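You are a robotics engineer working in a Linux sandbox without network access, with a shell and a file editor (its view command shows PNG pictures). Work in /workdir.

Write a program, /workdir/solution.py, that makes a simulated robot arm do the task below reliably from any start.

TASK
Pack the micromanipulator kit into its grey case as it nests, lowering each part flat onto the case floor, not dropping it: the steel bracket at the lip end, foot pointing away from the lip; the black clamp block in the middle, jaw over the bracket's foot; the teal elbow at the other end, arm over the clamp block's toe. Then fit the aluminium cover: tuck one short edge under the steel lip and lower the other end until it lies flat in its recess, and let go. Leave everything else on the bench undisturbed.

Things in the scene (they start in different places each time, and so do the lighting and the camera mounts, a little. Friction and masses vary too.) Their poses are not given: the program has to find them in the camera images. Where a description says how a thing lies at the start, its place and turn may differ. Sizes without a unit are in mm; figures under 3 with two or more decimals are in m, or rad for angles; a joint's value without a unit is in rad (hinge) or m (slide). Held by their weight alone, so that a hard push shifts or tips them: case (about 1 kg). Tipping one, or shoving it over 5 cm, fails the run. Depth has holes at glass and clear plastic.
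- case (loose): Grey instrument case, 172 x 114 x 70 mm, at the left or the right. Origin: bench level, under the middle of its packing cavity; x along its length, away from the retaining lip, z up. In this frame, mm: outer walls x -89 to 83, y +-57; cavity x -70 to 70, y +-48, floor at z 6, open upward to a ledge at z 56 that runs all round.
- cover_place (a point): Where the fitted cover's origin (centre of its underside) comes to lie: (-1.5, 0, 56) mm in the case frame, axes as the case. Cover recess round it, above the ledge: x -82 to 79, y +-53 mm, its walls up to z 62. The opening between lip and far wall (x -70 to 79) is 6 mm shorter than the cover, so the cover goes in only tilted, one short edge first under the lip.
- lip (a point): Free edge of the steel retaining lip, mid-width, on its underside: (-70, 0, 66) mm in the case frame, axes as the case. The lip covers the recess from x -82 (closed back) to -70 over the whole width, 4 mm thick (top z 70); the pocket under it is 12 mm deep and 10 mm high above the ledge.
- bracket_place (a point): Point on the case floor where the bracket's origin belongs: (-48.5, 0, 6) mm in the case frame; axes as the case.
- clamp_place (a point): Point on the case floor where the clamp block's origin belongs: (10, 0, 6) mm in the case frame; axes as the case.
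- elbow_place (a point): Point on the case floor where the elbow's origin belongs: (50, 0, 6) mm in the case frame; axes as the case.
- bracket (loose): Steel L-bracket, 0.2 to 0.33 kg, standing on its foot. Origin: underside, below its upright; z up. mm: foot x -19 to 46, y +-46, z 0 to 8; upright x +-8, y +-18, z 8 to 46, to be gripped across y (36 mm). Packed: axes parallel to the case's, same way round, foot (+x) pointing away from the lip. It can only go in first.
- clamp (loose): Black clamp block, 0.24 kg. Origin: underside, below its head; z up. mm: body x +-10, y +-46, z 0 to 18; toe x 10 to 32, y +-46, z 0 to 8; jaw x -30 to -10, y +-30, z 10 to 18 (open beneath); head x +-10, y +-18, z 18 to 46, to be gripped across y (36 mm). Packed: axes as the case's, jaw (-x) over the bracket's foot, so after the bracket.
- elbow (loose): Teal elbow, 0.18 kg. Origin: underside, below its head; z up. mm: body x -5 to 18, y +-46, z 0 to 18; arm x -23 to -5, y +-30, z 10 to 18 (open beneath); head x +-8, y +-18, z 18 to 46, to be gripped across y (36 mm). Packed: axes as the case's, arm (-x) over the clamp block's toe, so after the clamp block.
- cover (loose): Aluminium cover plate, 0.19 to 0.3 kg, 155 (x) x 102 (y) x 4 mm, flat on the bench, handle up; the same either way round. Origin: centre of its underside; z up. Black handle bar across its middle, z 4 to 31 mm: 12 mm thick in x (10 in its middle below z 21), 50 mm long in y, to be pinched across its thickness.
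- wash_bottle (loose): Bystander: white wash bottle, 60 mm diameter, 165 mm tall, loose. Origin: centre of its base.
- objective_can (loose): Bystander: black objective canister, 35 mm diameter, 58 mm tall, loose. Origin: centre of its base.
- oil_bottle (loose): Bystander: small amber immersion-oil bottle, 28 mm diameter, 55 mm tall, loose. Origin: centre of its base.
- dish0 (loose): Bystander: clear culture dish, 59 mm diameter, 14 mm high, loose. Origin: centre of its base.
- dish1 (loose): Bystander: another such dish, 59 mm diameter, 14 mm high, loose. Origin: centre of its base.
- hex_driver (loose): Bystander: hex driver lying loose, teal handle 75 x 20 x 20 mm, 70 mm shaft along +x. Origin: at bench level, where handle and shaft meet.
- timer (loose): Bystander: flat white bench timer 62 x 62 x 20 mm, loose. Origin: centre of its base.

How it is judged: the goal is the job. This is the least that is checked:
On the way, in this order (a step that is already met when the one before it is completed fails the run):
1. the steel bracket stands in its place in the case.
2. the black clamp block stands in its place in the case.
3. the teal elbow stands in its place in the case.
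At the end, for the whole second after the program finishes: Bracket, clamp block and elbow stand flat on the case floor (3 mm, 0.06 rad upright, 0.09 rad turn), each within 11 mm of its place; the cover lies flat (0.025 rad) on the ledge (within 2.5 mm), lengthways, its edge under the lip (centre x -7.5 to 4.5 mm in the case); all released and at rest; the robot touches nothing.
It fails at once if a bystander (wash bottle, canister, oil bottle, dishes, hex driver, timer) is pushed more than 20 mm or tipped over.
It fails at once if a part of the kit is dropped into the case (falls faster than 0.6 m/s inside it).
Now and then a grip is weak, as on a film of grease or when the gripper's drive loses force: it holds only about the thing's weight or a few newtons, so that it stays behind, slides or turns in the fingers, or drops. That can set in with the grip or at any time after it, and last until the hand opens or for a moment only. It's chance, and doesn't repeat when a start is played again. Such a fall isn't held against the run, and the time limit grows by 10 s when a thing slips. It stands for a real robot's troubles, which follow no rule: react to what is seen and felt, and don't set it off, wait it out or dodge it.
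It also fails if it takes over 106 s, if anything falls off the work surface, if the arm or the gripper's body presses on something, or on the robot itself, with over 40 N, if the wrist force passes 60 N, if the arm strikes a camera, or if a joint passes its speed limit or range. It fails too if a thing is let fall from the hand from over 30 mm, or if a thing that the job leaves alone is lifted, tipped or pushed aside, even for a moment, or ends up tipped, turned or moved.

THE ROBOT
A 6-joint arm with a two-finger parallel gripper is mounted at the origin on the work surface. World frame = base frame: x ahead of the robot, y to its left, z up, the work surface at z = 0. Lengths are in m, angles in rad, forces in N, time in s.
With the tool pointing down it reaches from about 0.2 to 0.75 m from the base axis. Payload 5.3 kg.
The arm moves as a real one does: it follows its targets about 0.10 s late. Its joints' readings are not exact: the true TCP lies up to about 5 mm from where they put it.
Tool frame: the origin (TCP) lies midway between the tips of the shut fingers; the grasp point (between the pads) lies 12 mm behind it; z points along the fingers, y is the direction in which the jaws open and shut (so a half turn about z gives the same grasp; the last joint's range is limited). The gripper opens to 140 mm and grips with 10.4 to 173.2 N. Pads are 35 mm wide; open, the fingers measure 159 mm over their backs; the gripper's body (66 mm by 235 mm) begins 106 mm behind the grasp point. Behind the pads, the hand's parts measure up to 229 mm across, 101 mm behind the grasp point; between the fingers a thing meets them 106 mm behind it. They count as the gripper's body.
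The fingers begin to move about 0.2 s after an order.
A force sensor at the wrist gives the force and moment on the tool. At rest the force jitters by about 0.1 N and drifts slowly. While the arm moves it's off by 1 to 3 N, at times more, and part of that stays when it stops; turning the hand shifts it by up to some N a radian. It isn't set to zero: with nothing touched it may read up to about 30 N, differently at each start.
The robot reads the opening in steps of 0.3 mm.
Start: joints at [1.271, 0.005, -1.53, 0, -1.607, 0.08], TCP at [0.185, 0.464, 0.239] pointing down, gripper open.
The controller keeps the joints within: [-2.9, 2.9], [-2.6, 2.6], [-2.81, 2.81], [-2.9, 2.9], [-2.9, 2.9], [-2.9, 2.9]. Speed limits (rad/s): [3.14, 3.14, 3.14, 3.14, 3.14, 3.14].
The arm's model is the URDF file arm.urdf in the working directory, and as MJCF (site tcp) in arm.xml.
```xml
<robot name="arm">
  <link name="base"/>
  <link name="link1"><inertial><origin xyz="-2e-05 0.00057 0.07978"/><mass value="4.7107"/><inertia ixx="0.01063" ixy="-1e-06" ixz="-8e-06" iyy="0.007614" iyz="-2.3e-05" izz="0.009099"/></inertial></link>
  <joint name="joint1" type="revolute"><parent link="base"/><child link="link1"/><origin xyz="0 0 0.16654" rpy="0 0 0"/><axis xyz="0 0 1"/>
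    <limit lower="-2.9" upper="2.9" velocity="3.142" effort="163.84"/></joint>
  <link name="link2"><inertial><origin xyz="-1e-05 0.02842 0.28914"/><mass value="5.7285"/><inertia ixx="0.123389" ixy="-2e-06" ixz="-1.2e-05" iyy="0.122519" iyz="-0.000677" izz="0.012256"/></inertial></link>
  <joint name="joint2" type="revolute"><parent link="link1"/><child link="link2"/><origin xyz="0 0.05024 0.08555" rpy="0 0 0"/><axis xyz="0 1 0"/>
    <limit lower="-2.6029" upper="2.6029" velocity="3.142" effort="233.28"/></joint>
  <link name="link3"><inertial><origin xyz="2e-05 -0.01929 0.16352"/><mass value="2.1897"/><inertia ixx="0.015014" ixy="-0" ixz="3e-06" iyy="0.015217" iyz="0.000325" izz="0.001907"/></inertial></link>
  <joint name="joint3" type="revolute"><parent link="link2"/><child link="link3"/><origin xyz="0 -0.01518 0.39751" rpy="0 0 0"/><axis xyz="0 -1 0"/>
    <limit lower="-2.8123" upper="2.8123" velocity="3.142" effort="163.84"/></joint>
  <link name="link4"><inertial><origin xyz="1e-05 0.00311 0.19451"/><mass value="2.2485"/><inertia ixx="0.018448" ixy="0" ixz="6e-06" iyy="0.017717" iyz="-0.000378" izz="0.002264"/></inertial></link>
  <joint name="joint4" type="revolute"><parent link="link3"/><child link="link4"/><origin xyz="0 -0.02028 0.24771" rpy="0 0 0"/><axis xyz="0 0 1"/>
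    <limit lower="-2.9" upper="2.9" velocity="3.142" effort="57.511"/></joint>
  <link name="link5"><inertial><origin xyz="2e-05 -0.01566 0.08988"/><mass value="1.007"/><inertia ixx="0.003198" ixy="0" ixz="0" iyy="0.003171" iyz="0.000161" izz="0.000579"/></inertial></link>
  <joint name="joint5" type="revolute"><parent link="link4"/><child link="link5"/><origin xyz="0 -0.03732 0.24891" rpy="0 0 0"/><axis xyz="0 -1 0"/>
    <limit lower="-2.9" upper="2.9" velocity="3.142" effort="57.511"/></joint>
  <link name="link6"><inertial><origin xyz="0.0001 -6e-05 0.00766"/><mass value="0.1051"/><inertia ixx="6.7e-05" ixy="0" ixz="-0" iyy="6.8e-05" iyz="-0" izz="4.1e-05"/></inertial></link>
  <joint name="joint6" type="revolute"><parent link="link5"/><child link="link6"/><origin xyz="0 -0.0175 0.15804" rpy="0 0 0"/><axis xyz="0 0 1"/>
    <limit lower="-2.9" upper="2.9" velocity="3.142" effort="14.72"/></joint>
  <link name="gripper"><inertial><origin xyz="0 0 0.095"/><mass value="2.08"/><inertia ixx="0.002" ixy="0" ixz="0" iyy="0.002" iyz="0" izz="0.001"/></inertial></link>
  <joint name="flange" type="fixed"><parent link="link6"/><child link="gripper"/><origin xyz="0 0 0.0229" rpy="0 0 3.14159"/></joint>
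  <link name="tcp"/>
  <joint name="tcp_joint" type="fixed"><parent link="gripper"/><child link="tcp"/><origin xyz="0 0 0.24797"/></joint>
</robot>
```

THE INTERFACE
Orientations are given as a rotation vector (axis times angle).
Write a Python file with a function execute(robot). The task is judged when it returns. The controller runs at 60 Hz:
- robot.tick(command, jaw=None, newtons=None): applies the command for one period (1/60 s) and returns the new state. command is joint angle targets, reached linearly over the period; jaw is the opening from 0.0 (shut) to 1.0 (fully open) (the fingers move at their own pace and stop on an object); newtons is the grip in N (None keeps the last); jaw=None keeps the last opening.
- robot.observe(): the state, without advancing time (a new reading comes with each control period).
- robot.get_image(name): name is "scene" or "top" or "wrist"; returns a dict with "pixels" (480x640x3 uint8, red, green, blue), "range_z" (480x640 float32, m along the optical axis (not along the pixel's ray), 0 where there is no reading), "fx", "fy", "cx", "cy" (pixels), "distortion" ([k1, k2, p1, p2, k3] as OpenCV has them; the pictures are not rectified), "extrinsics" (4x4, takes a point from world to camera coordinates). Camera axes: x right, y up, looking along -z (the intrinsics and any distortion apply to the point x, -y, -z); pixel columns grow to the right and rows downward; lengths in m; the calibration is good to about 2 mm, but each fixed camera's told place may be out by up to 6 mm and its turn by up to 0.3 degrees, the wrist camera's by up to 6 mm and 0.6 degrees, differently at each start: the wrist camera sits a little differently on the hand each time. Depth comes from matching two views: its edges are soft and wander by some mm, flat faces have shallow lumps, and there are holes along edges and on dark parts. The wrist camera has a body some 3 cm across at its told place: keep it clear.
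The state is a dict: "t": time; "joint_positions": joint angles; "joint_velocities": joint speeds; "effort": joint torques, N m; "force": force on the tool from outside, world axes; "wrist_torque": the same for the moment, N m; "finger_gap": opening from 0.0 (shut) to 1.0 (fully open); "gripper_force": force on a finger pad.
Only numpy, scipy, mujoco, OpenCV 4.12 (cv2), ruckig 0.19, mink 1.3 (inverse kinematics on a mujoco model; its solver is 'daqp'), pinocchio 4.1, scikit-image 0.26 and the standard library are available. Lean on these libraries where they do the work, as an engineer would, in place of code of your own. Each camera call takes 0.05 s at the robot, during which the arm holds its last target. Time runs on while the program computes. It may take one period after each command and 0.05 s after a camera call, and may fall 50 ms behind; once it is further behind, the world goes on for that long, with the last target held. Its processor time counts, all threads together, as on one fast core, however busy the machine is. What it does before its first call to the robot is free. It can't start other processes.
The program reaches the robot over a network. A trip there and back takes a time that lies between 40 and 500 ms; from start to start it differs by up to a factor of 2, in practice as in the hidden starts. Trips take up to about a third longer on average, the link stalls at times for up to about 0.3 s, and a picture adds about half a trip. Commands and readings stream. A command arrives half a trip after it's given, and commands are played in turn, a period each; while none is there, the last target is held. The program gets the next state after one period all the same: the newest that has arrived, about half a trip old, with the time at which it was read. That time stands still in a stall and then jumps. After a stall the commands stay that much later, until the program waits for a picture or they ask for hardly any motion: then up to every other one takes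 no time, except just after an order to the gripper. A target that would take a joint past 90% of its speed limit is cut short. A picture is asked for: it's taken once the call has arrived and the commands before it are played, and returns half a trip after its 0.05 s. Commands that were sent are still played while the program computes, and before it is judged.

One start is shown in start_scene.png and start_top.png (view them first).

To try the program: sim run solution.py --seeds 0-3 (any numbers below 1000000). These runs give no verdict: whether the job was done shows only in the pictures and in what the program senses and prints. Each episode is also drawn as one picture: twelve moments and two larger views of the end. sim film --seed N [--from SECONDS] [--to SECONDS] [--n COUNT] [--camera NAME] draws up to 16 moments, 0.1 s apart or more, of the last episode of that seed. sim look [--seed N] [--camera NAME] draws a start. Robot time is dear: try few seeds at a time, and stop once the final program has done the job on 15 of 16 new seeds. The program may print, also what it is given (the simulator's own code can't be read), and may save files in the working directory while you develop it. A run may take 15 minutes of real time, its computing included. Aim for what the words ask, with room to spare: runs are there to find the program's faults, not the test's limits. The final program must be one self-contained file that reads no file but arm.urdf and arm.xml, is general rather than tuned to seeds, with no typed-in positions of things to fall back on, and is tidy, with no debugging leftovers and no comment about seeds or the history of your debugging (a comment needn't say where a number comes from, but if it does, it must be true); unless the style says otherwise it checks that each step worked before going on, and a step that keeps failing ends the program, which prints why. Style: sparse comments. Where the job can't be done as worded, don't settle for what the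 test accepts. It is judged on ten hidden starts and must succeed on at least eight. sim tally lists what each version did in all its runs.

View /workdir/start_scene.png

View /workdir/start_top.png

```bash
cd /workdir; ls -la; cat arm.xml; sim --help; nproc; python -V
```

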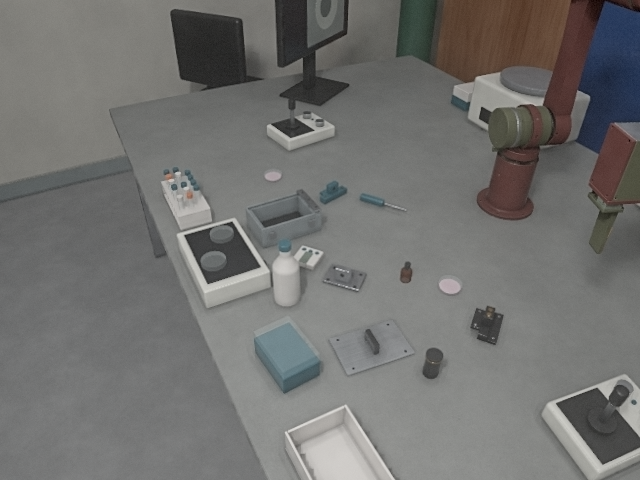

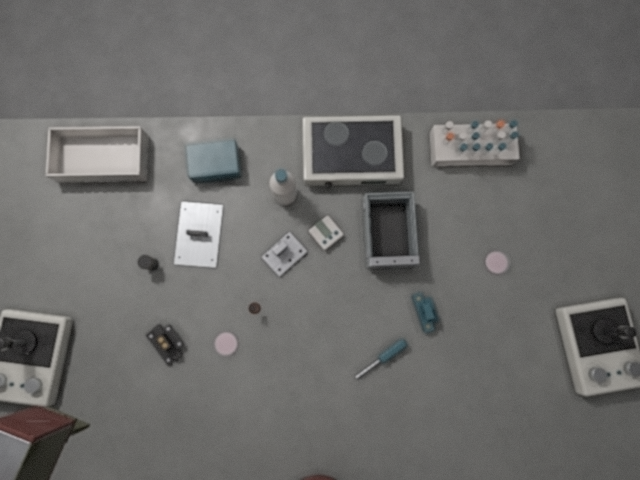

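```text
total 744
drwxr-xr-x  3 agent agent   4096 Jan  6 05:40 .
drwxr-xr-x 23 root  root    4096 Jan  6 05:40 ..
-rw-r--r--  1 agent agent   3051 Jan  1  1970 arm.urdf
-rw-r--r--  1 agent agent   2087 Jan  1  1970 arm.xml
drwxr-xr-x  2 agent agent   4096 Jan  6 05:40 pics
-rw-r--r--  1 agent agent 368457 Jan  1  1970 start_scene.png
-rw-r--r--  1 agent agent 370295 Jan  1  1970 start_top.png
<mujoco model="arm">
  <compiler angle="radian" eulerseq="XYZ"/>
  <worldbody>
    <body name="link1" pos="0 0 0.16654" euler="0 0 0">
      <joint name="joint1" axis="0 0 1" range="-2.9 2.9" armature="1.57"/>
      <inertial pos="-2e-05 0.00057 0.07978" mass="4.7107" fullinertia="0.01063 0.007614 0.009099 -1e-06 -8e-06 -2.3e-05"/>
      <body name="link2" pos="0 0.05024 0.08555" euler="0 0 0">
        <joint name="joint2" axis="0 1 0" range="-2.6029 2.6029" armature="2.55"/>
        <inertial pos="-1e-05 0.02842 0.28914" mass="5.7285" fullinertia="0.123389 0.122519 0.012256 -2e-06 -1.2e-05 -0.000677"/>
        <body name="link3" pos="0 -0.01518 0.39751" euler="0 0 0">
          <joint name="joint3" axis="0 -1 0" range="-2.8123 2.8123" armature="1.23"/>
          <inertial pos="2e-05 -0.01929 0.16352" mass="2.1897" fullinertia="0.015014 0.015217 0.001907 -0 3e-06 0.000325"/>
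          <body name="link4" pos="0 -0.02028 0.24771" euler="0 0 0">
            <joint name="joint4" axis="0 0 1" range="-2.9 2.9" armature="0.925"/>
            <inertial pos="1e-05 0.00311 0.19451" mass="2.2485" fullinertia="0.018448 0.017717 0.002264 0 6e-06 -0.000378"/>
            <body name="link5" pos="0 -0.03732 0.24891" euler="0 0 0">
              <joint name="joint5" axis="0 -1 0" range="-2.9 2.9" armature="0.309"/>
              <inertial pos="2e-05 -0.01566 0.08988" mass="1.007" fullinertia="0.003198 0.003171 0.000579 0 0 0.000161"/>
              <body name="link6" pos="0 -0.0175 0.15804" euler="0 0 0">
                <joint name="joint6" axis="0 0 1" range="-2.9 2.9" armature="0.0973"/>
                <inertial pos="0.0001 -6e-05 0.00766" mass="0.1051" fullinertia="6.7e-05 6.8e-05 4.1e-05 0 -0 -0"/>
                <body name="gripper" pos="0 0 0.0229" euler="0 0 3.14159">
                  <inertial pos="0 0 0.095" mass="2.08" diaginertia="0.002 0.002 0.001"/>
                  <site name="tcp" pos="0 0 0.24797"/>
                </body>
              </body>
            </body>
          </body>
        </body>
      </body>
    </body>
  </worldbody>
</mujoco>usage: sim [-h] {run,look,film,tally} ...

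positional arguments:
  {run,look,film,tally}

options:
  -h, --help            show this help message and exit
4
Python 3.13.15
```

```bash
cd /workdir; for c in run look film tally; do sim $c --help; done; ls pics; sim look --seed 1 --camera top; sim look --seed 2 --camera top;  sim look --seed 1 --camera wrist; ls pics
```

```text
usage: sim run [-h] [--seeds SEEDS] [--film] program

positional arguments:
  program

options:
  -h, --help     show this help message and exit
  --seeds SEEDS
  --film
usage: sim look [-h] [--seed SEED] [--camera CAMERA]

options:
  -h, --help       show this help message and exit
  --seed SEED
  --camera CAMERA
usage: sim film [-h] [--seed SEED] [--from START] [--to STOP] [--n N]
                [--camera CAMERA]

options:
  -h, --help       show this help message and exit
  --seed SEED
  --from START
  --to STOP
  --n N
  --camera CAMERA
usage: sim tally [-h] [program]

positional arguments:
  program

options:
  -h, --help  show this help message and exit
picture: /workdir/pics/look_1.png
picture: /workdir/pics/look_2.png
picture: /workdir/pics/look_3.png
look_1.png
look_2.png
look_3.png
```

View /workdir/pics/look_1.png

View /workdir/pics/look_2.png

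View /workdir/pics/look_3.png

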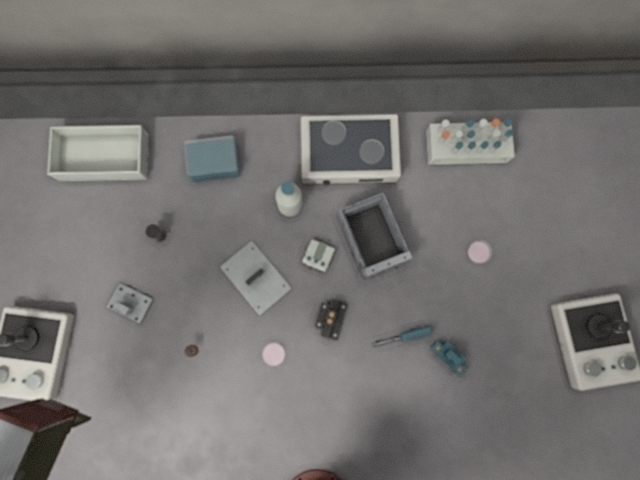

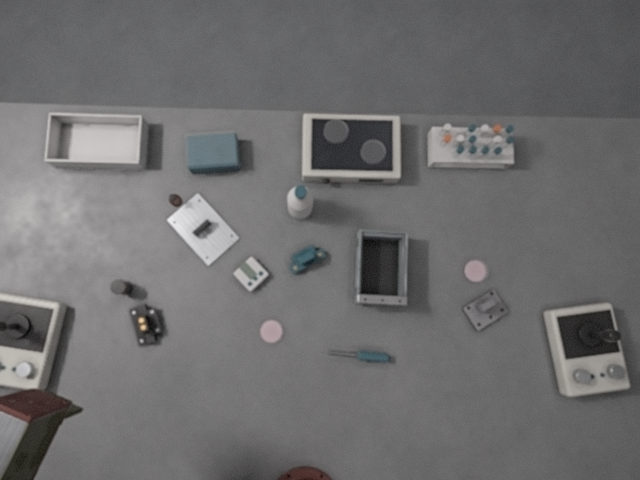

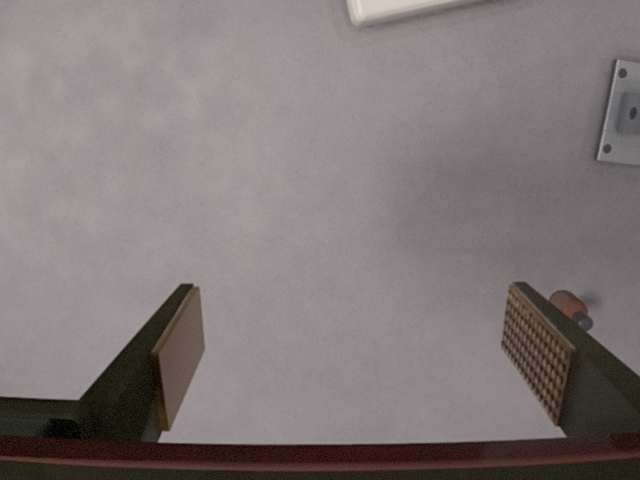

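```bash
cd /workdir; for s in 3 4 5 6 7 8 9 10 11; do sim look --seed $s --camera top; done >/dev/null; python -c "
import cv2,numpy as np
ims=[cv2.imread(f'pics/look_{i}.png')[80:440] for i in range(4,13)]
cv2.imwrite('m.png',np.vstack([np.hstack(ims[i*3:i*3+3]) for i in range(3)]))"
mkdir -p dev data
cat > dev/cap0.py <<'E'
import numpy as np, pickle, time
def execute(robot):
    s=robot.observe(); print(s)
    out={'s':s}
    for n in ('top','scene','wrist'):
        im=robot.get_image(n); out[n]=im
        print(n,robot.observe()['t'],{k:v for k,v in im.items() if k not in('pixels','range_z')})
    q=np.array(s['joint_positions'])
    for i in range(90):
        s=robot.tick(q,jaw=0.3)
        if i%3==0: print(i,round(s['t'],3),round(s['finger_gap'],3),np.round(s['force'],2),s['gripper_force'])
    out['wrist2']=robot.get_image('wrist')
    pickle.dump(out,open('/workdir/data/c0_%d.pkl'%(time.time()*10),'wb'))
E
sim run dev/cap0.py --seeds 0; ls data
```

View /workdir/m.png

```text
seed 0: ran (3.78 s)
  peaks (forces smoothed over 0.04 s; joint_speed as a share of its limit): {'wrist_N': 0.06, 'joint_speed': 0.0}
  printed:
    {'t': 0.0, 'joint_positions': array([ 1.27118938e+00,  5.59376806e-03, -1.53022715e+00,  1.66408118e-04,
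           -1.60670006e+00,  8.01730347e-02]), 'joint_velocities': array([ 0.00134471, -0.00083779, -0.00244225, -0.00120663, -0.0024145 ,
           -0.00011106]), 'effort': array([ 3.92218552e-03, -3.23868528e+01,  2.83601603e+01, -2.14962094e+00,
            1.01474814e-03,  1.95010920e-03]), 'force': array([  6.51229885,  12.52680947, -20.983054  ]), 'wrist_torque': array([ 0.30165265, -0.38456982, -0.13514247]), 'gripper_force': 0.0, 'finger_gap': 0.9999144689950106}
    top 0.1917 {'fx': 499.0319065647714, 'fy': 499.0319065647714, 'cx': 310.2777615362364, 'cy': 241.7059725617518, 'distortion': array([0.01936531, 0.        , 0.        , 0.        , 0.        ]), 'extrinsics': array([[-7.31828458e-03, -9.99971537e-01,  1.83520126e-03,
             5.25986202e-04],
           [ 9.88688440e-01, -6.96074744e-03,  1.49822283e-01,
            -6.04031867e-01],
           [-1.49805244e-01,  2.91088437e-03,  9.88711240e-01,
            -1.11959302e+00],
           [ 0.00000000e+00,  0.00000000e+00,  0.00000000e+00,
             1.00000000e+00]])}
    scene 0.4167 {'fx': 501.2615188749341, 'fy': 501.2615188749341, 'cx': 322.06209580588865, 'cy': 243.89277191081143, 'distortion': array([-0.09329979,  0.        ,  0.        ,  0.        ,  0.        ]), 'extrinsics': array([[-0.87519953,  0.48369368,  0.00813724,  0.50463846],
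           [-0.30914343, -0.57214662,  0.75965689,  0.14289865],
           [ 0.37209693,  0.66233577,  0.65027317, -1.48583462],
           [ 0.        ,  0.        ,  0.        ,  1.        ]])}
    wrist 0.65 {'fx': 492.65544345960916, 'fy': 492.65544345960916, 'cx': 320.49863758212206, 'cy': 241.30768116763468, 'distortion': array([-0.10769613,  0.        ,  0.        ,  0.        ,  0.        ]), 'extrinsics': array([[ 9.28437547e-01, -3.71488190e-01,  4.96388334e-04,
             1.91038643e-02],
           [ 3.54883005e-01,  8.86540613e-01, -2.96822834e-01,
            -4.38169620e-01],
           [ 1.09826109e-01,  2.75757624e-01,  9.54932437e-01,
            -6.04425338e-01],
           [ 0.00000000e+00,  0.00000000e+00,  0.00000000e+00,
             1.00000000e+00]])}
    0 0.667 1.0 [  6.43  12.54 -21.01] 0.0
    3 0.725 1.0 [  6.5   12.46 -21.05] 0.0
    6 0.775 1.0 [  6.46  12.47 -21.04] 0.0
    9 0.825 1.0 [  6.46  12.47 -21.07] 0.0
    12 0.867 1.0 [  6.5   12.48 -21.1 ] 0.0
    15 0.917 1.0 [  6.53  12.54 -21.02] 0.0
    18 0.975 1.0 [  6.53  12.51 -21.05] 0.0
    21 1.025 0.965 [  6.64  12.54 -21.15] 0.0
    24 1.075 0.883 [  6.43  12.49 -21.1 ] 0.0
    27 1.108 0.818 [  6.55  12.5  -21.1 ] 0.0
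    30 1.175 0.682 [  6.53  12.41 -21.07] 0.0
    33 1.217 0.594 [  6.52  12.51 -21.11] 0.0
    36 1.275 0.469 [  6.55  12.46 -21.05] 0.0
    39 1.325 0.369 [  6.52  12.47 -21.08] 0.0
    42 1.375 0.324 [  6.58  12.47 -21.08] 0.0
    45 1.425 0.309 [  6.53  12.57 -21.07] 0.0
    48 1.467 0.303 [  6.53  12.54 -21.03] 0.0
    51 1.525 0.301 [  6.46  12.5  -21.  ] 0.0
    54 1.575 0.301 [  6.59  12.55 -21.02] 0.0
    57 1.617 0.301 [  6.52  12.45 -21.05] 0.0
    60 1.675 0.301 [  6.51  12.5  -21.03] 0.0
    63 1.725 0.301 [  6.53  12.56 -21.1 ] 0.0
    66 1.775 0.301 [  6.56  12.62 -20.94] 0.0
    69 1.817 0.301 [  6.58  12.49 -21.08] 0.0
    72 1.875 0.301 [  6.49  12.53 -21.04] 0.0
    75 1.917 0.301 [  6.59  12.49 -21.04] 0.0
    78 1.958 0.301 [  6.57  12.48 -21.1 ] 0.0
    81 2.025 0.301 [  6.51  12.59 -21.04] 0.0
    84 2.075 0.301 [  6.64  12.52 -21.13] 0.0
    87 2.125 0.301 [  6.53  12.52 -21.13] 0.0
seed 0 drawn, picture: /workdir/pics/film_1_0.png
1 run
c0_17992141043.pkl
```

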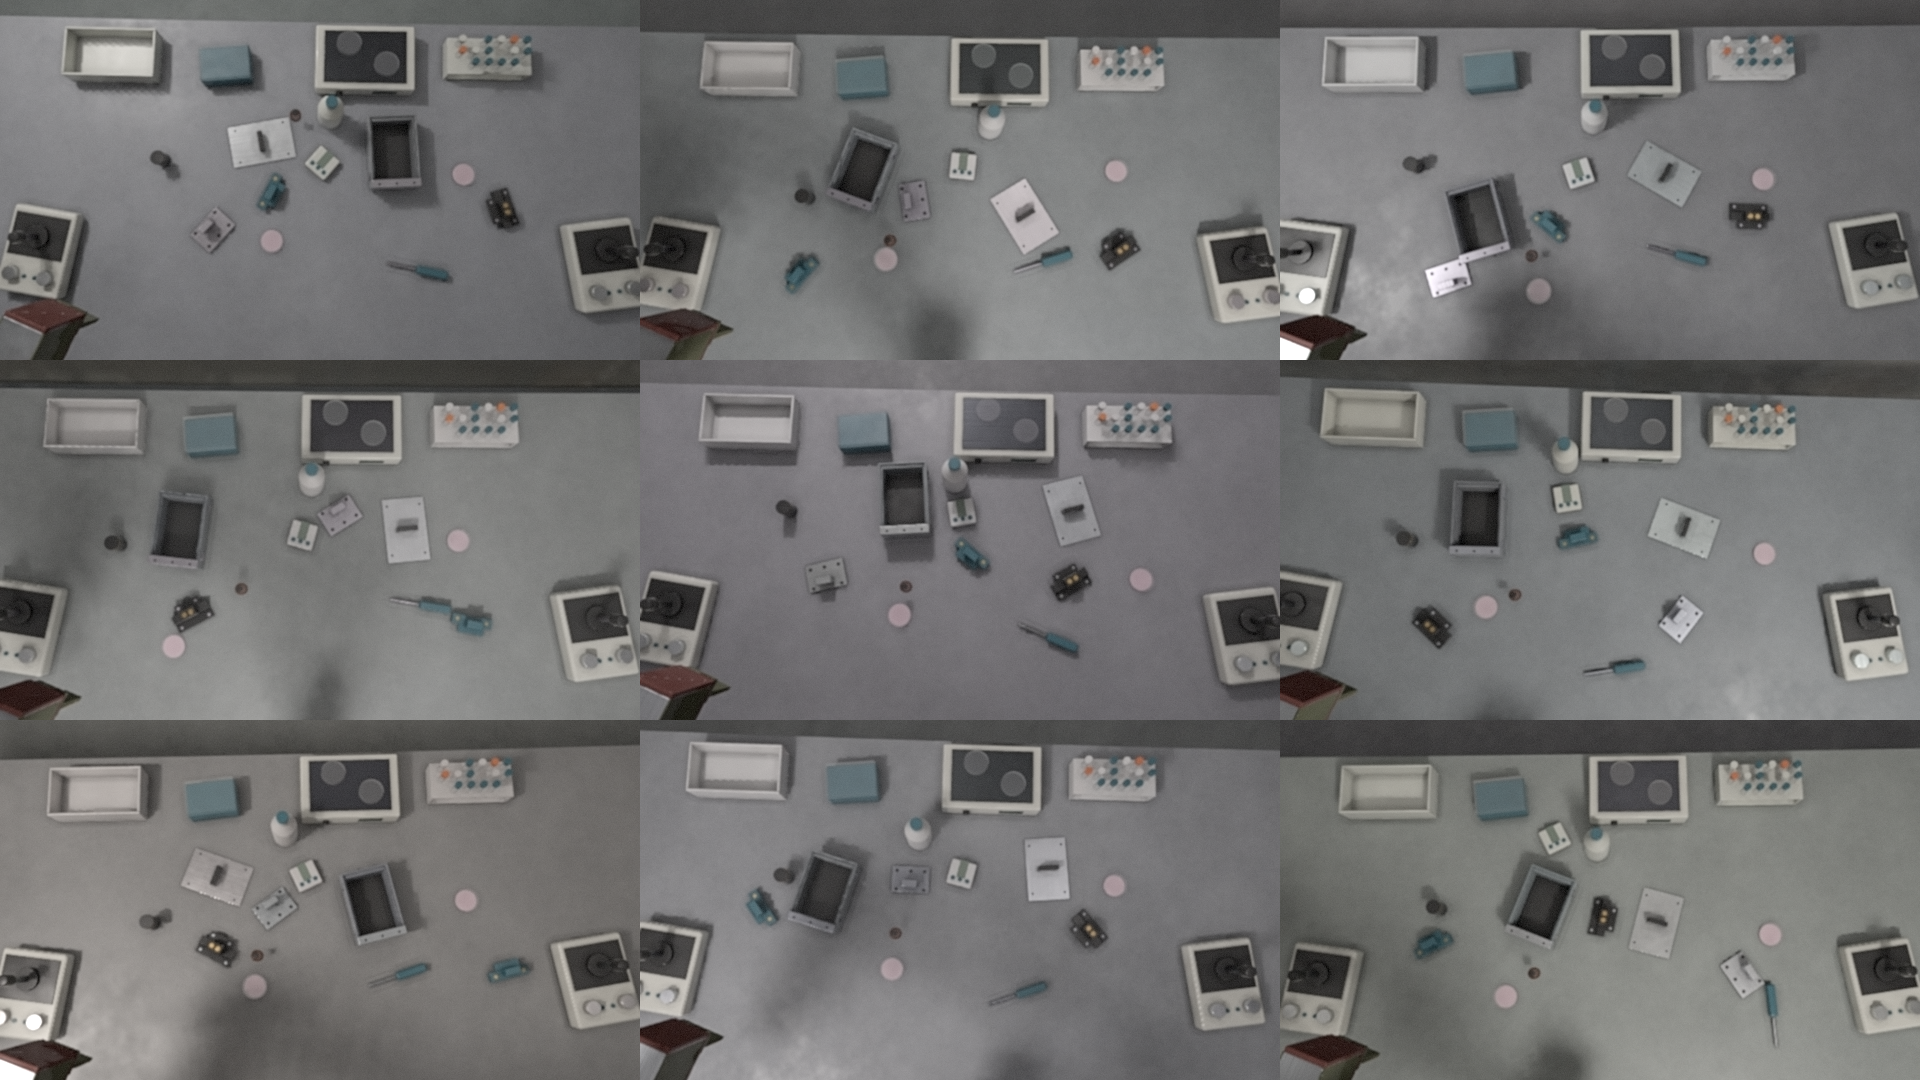

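```bash
cd /workdir; cat > dev/util.py <<'E'
import numpy as np, cv2, mujoco, pickle, glob
def cloud(im):
    K=np.array([[im['fx'],0,im['cx']],[0,im['fy'],im['cy']],[0,0,1]])
    v,u=np.mgrid[:480,:640]
    n=cv2.undistortPoints(np.stack([u,v],-1).reshape(-1,1,2).astype(np.float32),K,np.array(im['distortion'])).reshape(480,640,2)
    z=im['range_z']
    P=np.stack([n[...,0]*z,-n[...,1]*z,-z],-1)
    T=np.linalg.inv(im['extrinsics'])
    return P@T[:3,:3].T+T[:3,3], z>0
def hcol(h,ok,lo=-.01,hi=.08):
    c=cv2.applyColorMap((np.clip((h-lo)/(hi-lo),0,1)*255).astype(np.uint8),cv2.COLORMAP_TURBO); c[~ok]=0; return c
m=mujoco.MjModel.from_xml_path('/workdir/arm.xml'); d=mujoco.MjData(m)
def fk(q):
    d.qpos[:]=q; mujoco.mj_kinematics(m,d); T=np.eye(4); T[:3,:3]=d.site_xmat[0].reshape(3,3); T[:3,3]=d.site_xpos[0]; return T
E
cat > dev/v0.py <<'E'
from util import *
np.set_printoptions(precision=4,suppress=True)
o=pickle.load(open(glob.glob('data/c0*')[0],'rb'))
T=fk(o['s']['joint_positions']); print(T)
print(np.linalg.inv(T)@np.linalg.inv(o['wrist']['extrinsics']))
for n in ('top','scene'): print(np.linalg.inv(o[n]['extrinsics'])[:3,3])
P,ok=cloud(o['top'])
a=cv2.resize(hcol(P[...,2],ok)[150:400,120:540],None,fx=3,fy=3,interpolation=0)
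b=cv2.resize(o['top']['pixels'][150:400,120:540,::-1],None,fx=3,fy=3,interpolation=0)
cv2.imwrite('m.png',np.vstack([a,b]))
r=[]
for n in ('wrist','wrist2','scene'):
    P,ok=cloud(o[n]); r.append(np.vstack([o[n]['pixels'][...,::-1],hcol(P[...,2],ok,-.01,.08 if n=='scene' else .35)]))
cv2.imwrite('m2.png',np.hstack(r))
E
python dev/v0.py
```

View /workdir/m.png

View /workdir/m2.png

View /workdir/pics/film_1_0.png

```text
[[ 0.3707  0.9287 -0.0004  0.1852]
 [ 0.9287 -0.3707 -0.0008  0.4642]
 [-0.0009 -0.0001 -1.      0.238 ]
 [ 0.      0.      0.      1.    ]]
[[-0.0008  0.9552  0.2959  0.0979]
 [ 1.      0.001  -0.0003 -0.0188]
 [-0.0006  0.2959 -0.9552 -0.2092]
 [ 0.      0.      0.      1.    ]]
[ 0.4295 -0.0004  1.1975]
[1.0387 0.8218 0.8535]
```

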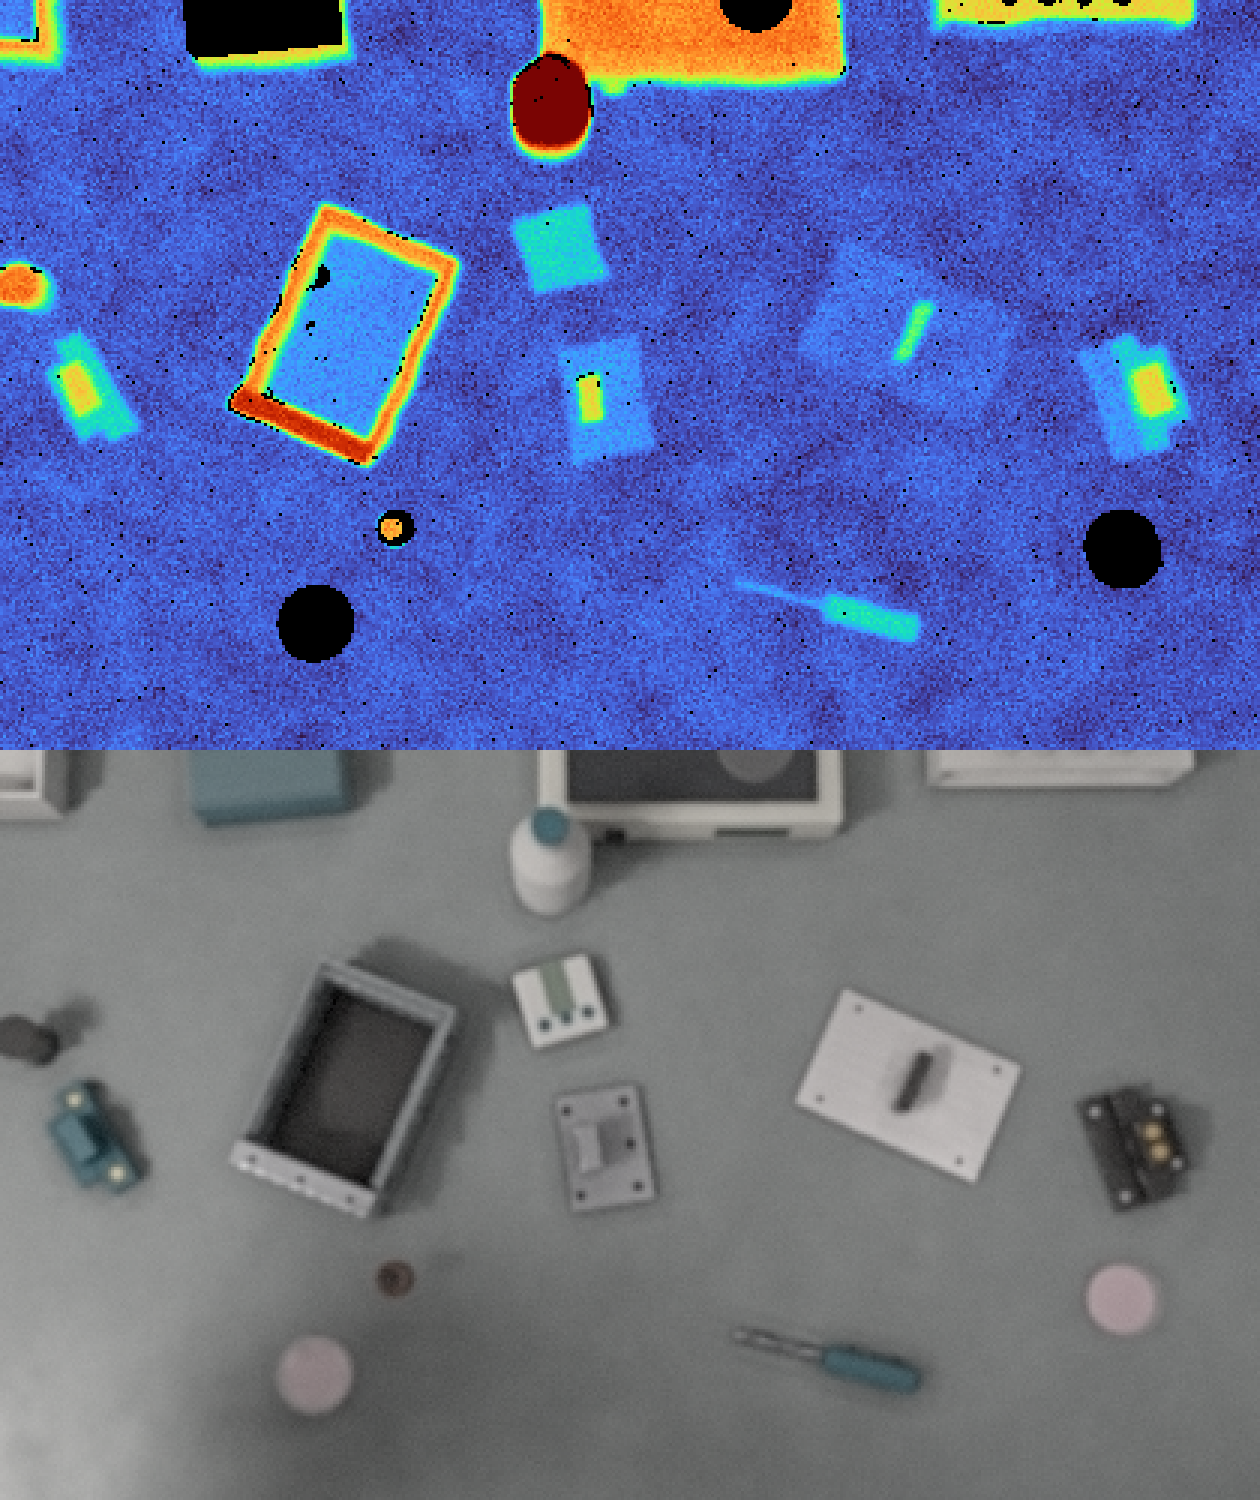

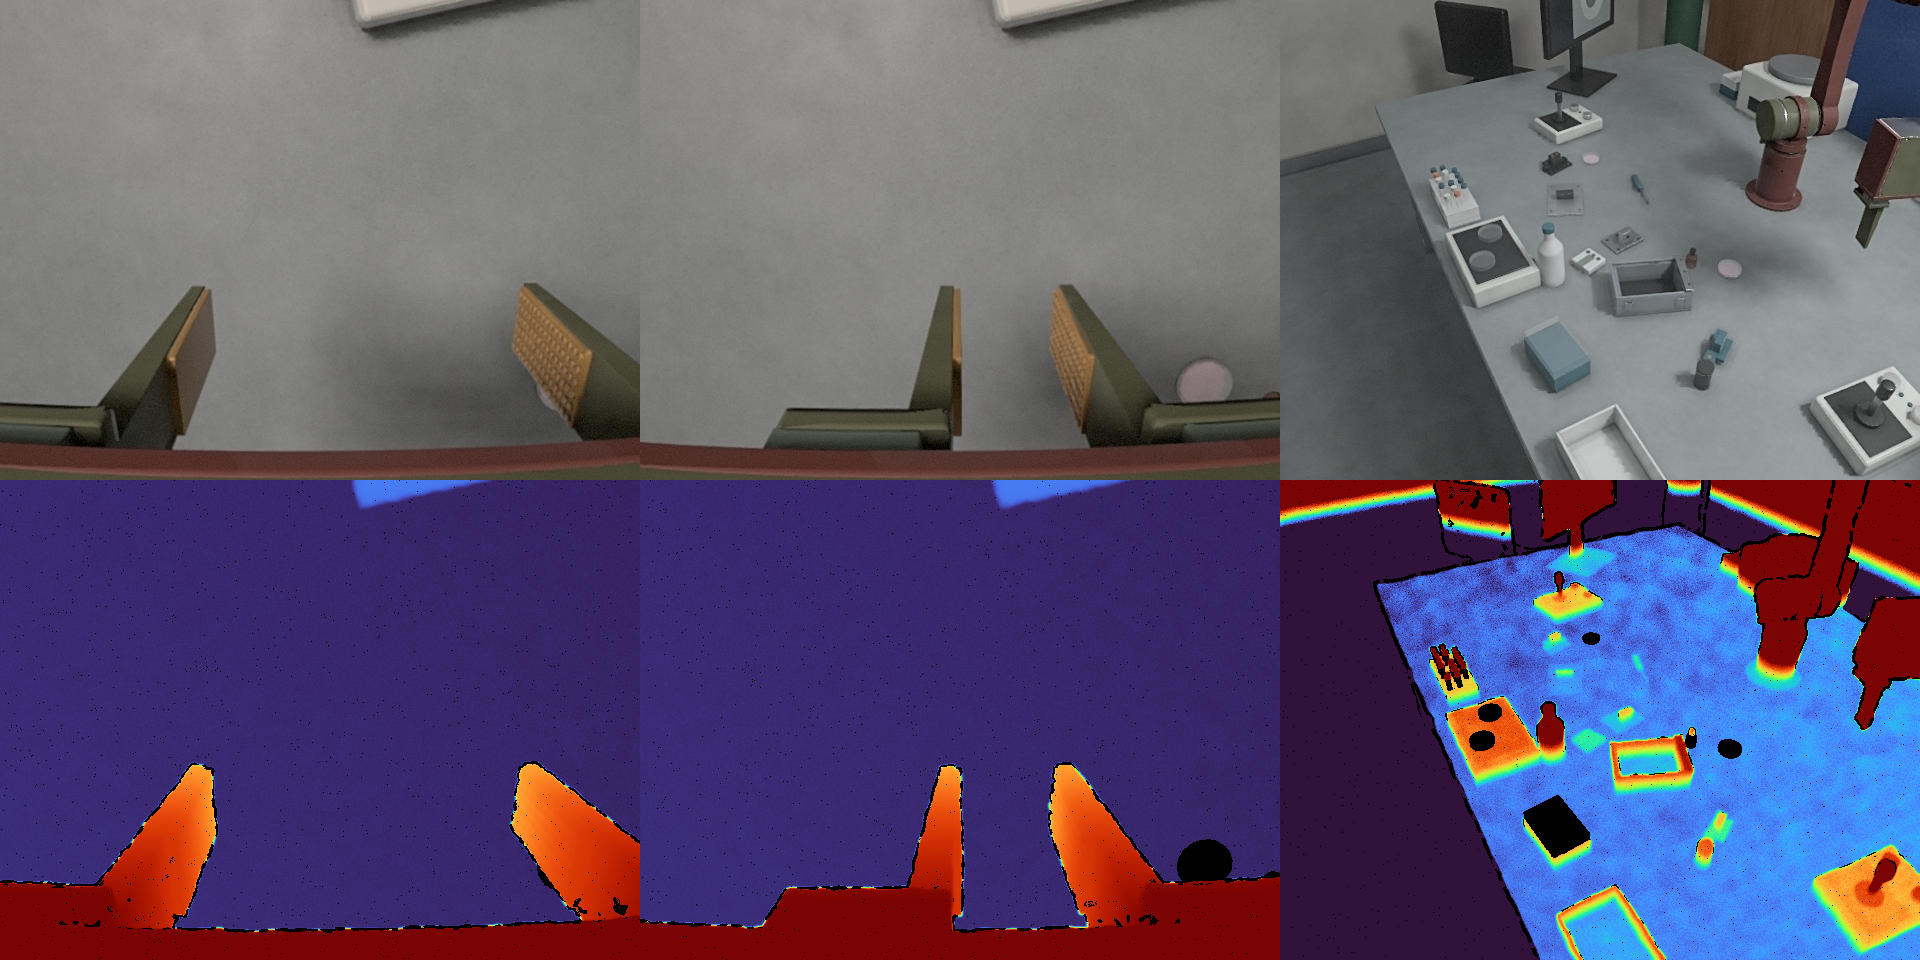

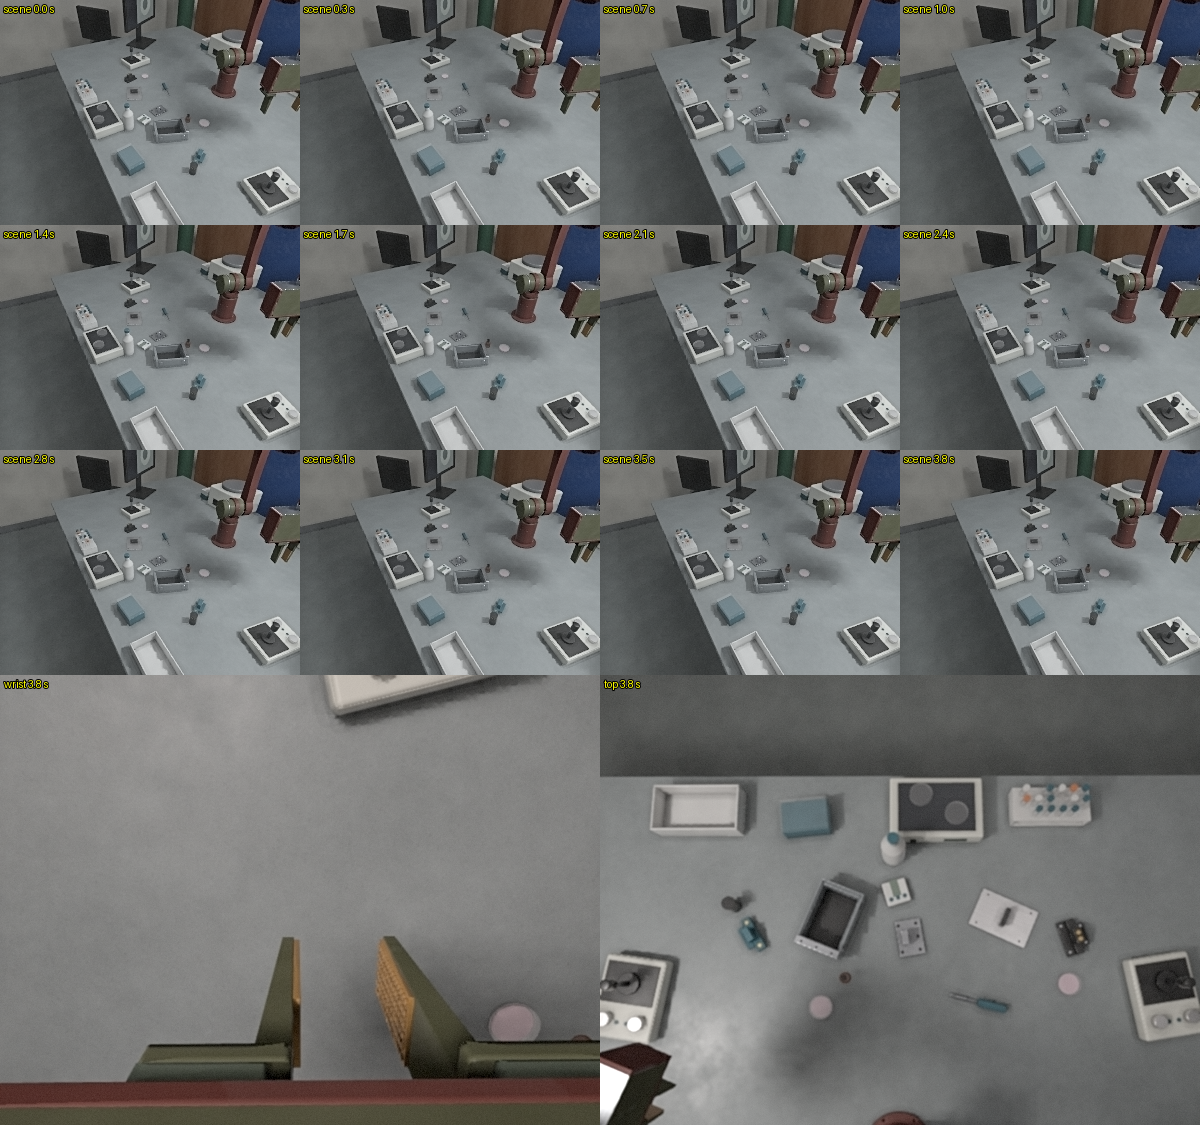

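```bash
cd /workdir; cat > dev/cap1.py <<'E'
import numpy as np, pickle, time
def execute(robot):
    out={'s':robot.observe()}
    for n in ('top','wrist'):
        out[n]=robot.get_image(n)
    print(robot.observe()['t'])
    pickle.dump(out,open('/workdir/data/c1_%d.pkl'%(time.time()*100),'wb'))
E
for s in 1 2 3 4 5 6 7 8 10 11; do sim run dev/cap1.py --seeds $s | grep -A1 printed | tail -1; mv data/c1_* data/top_$s.pkl; done; cp data/c0_* data/top_0.pkl; ls data
```

```text
    0.4333
    0.3667
    0.525
    0.3917
    0.35
    0.425
    0.3417
    0.55
    0.3667
    0.4833
c0_17992141043.pkl
top_0.pkl
top_1.pkl
top_10.pkl
top_11.pkl
top_2.pkl
top_3.pkl
top_4.pkl
top_5.pkl
top_6.pkl
top_7.pkl
top_8.pkl
```

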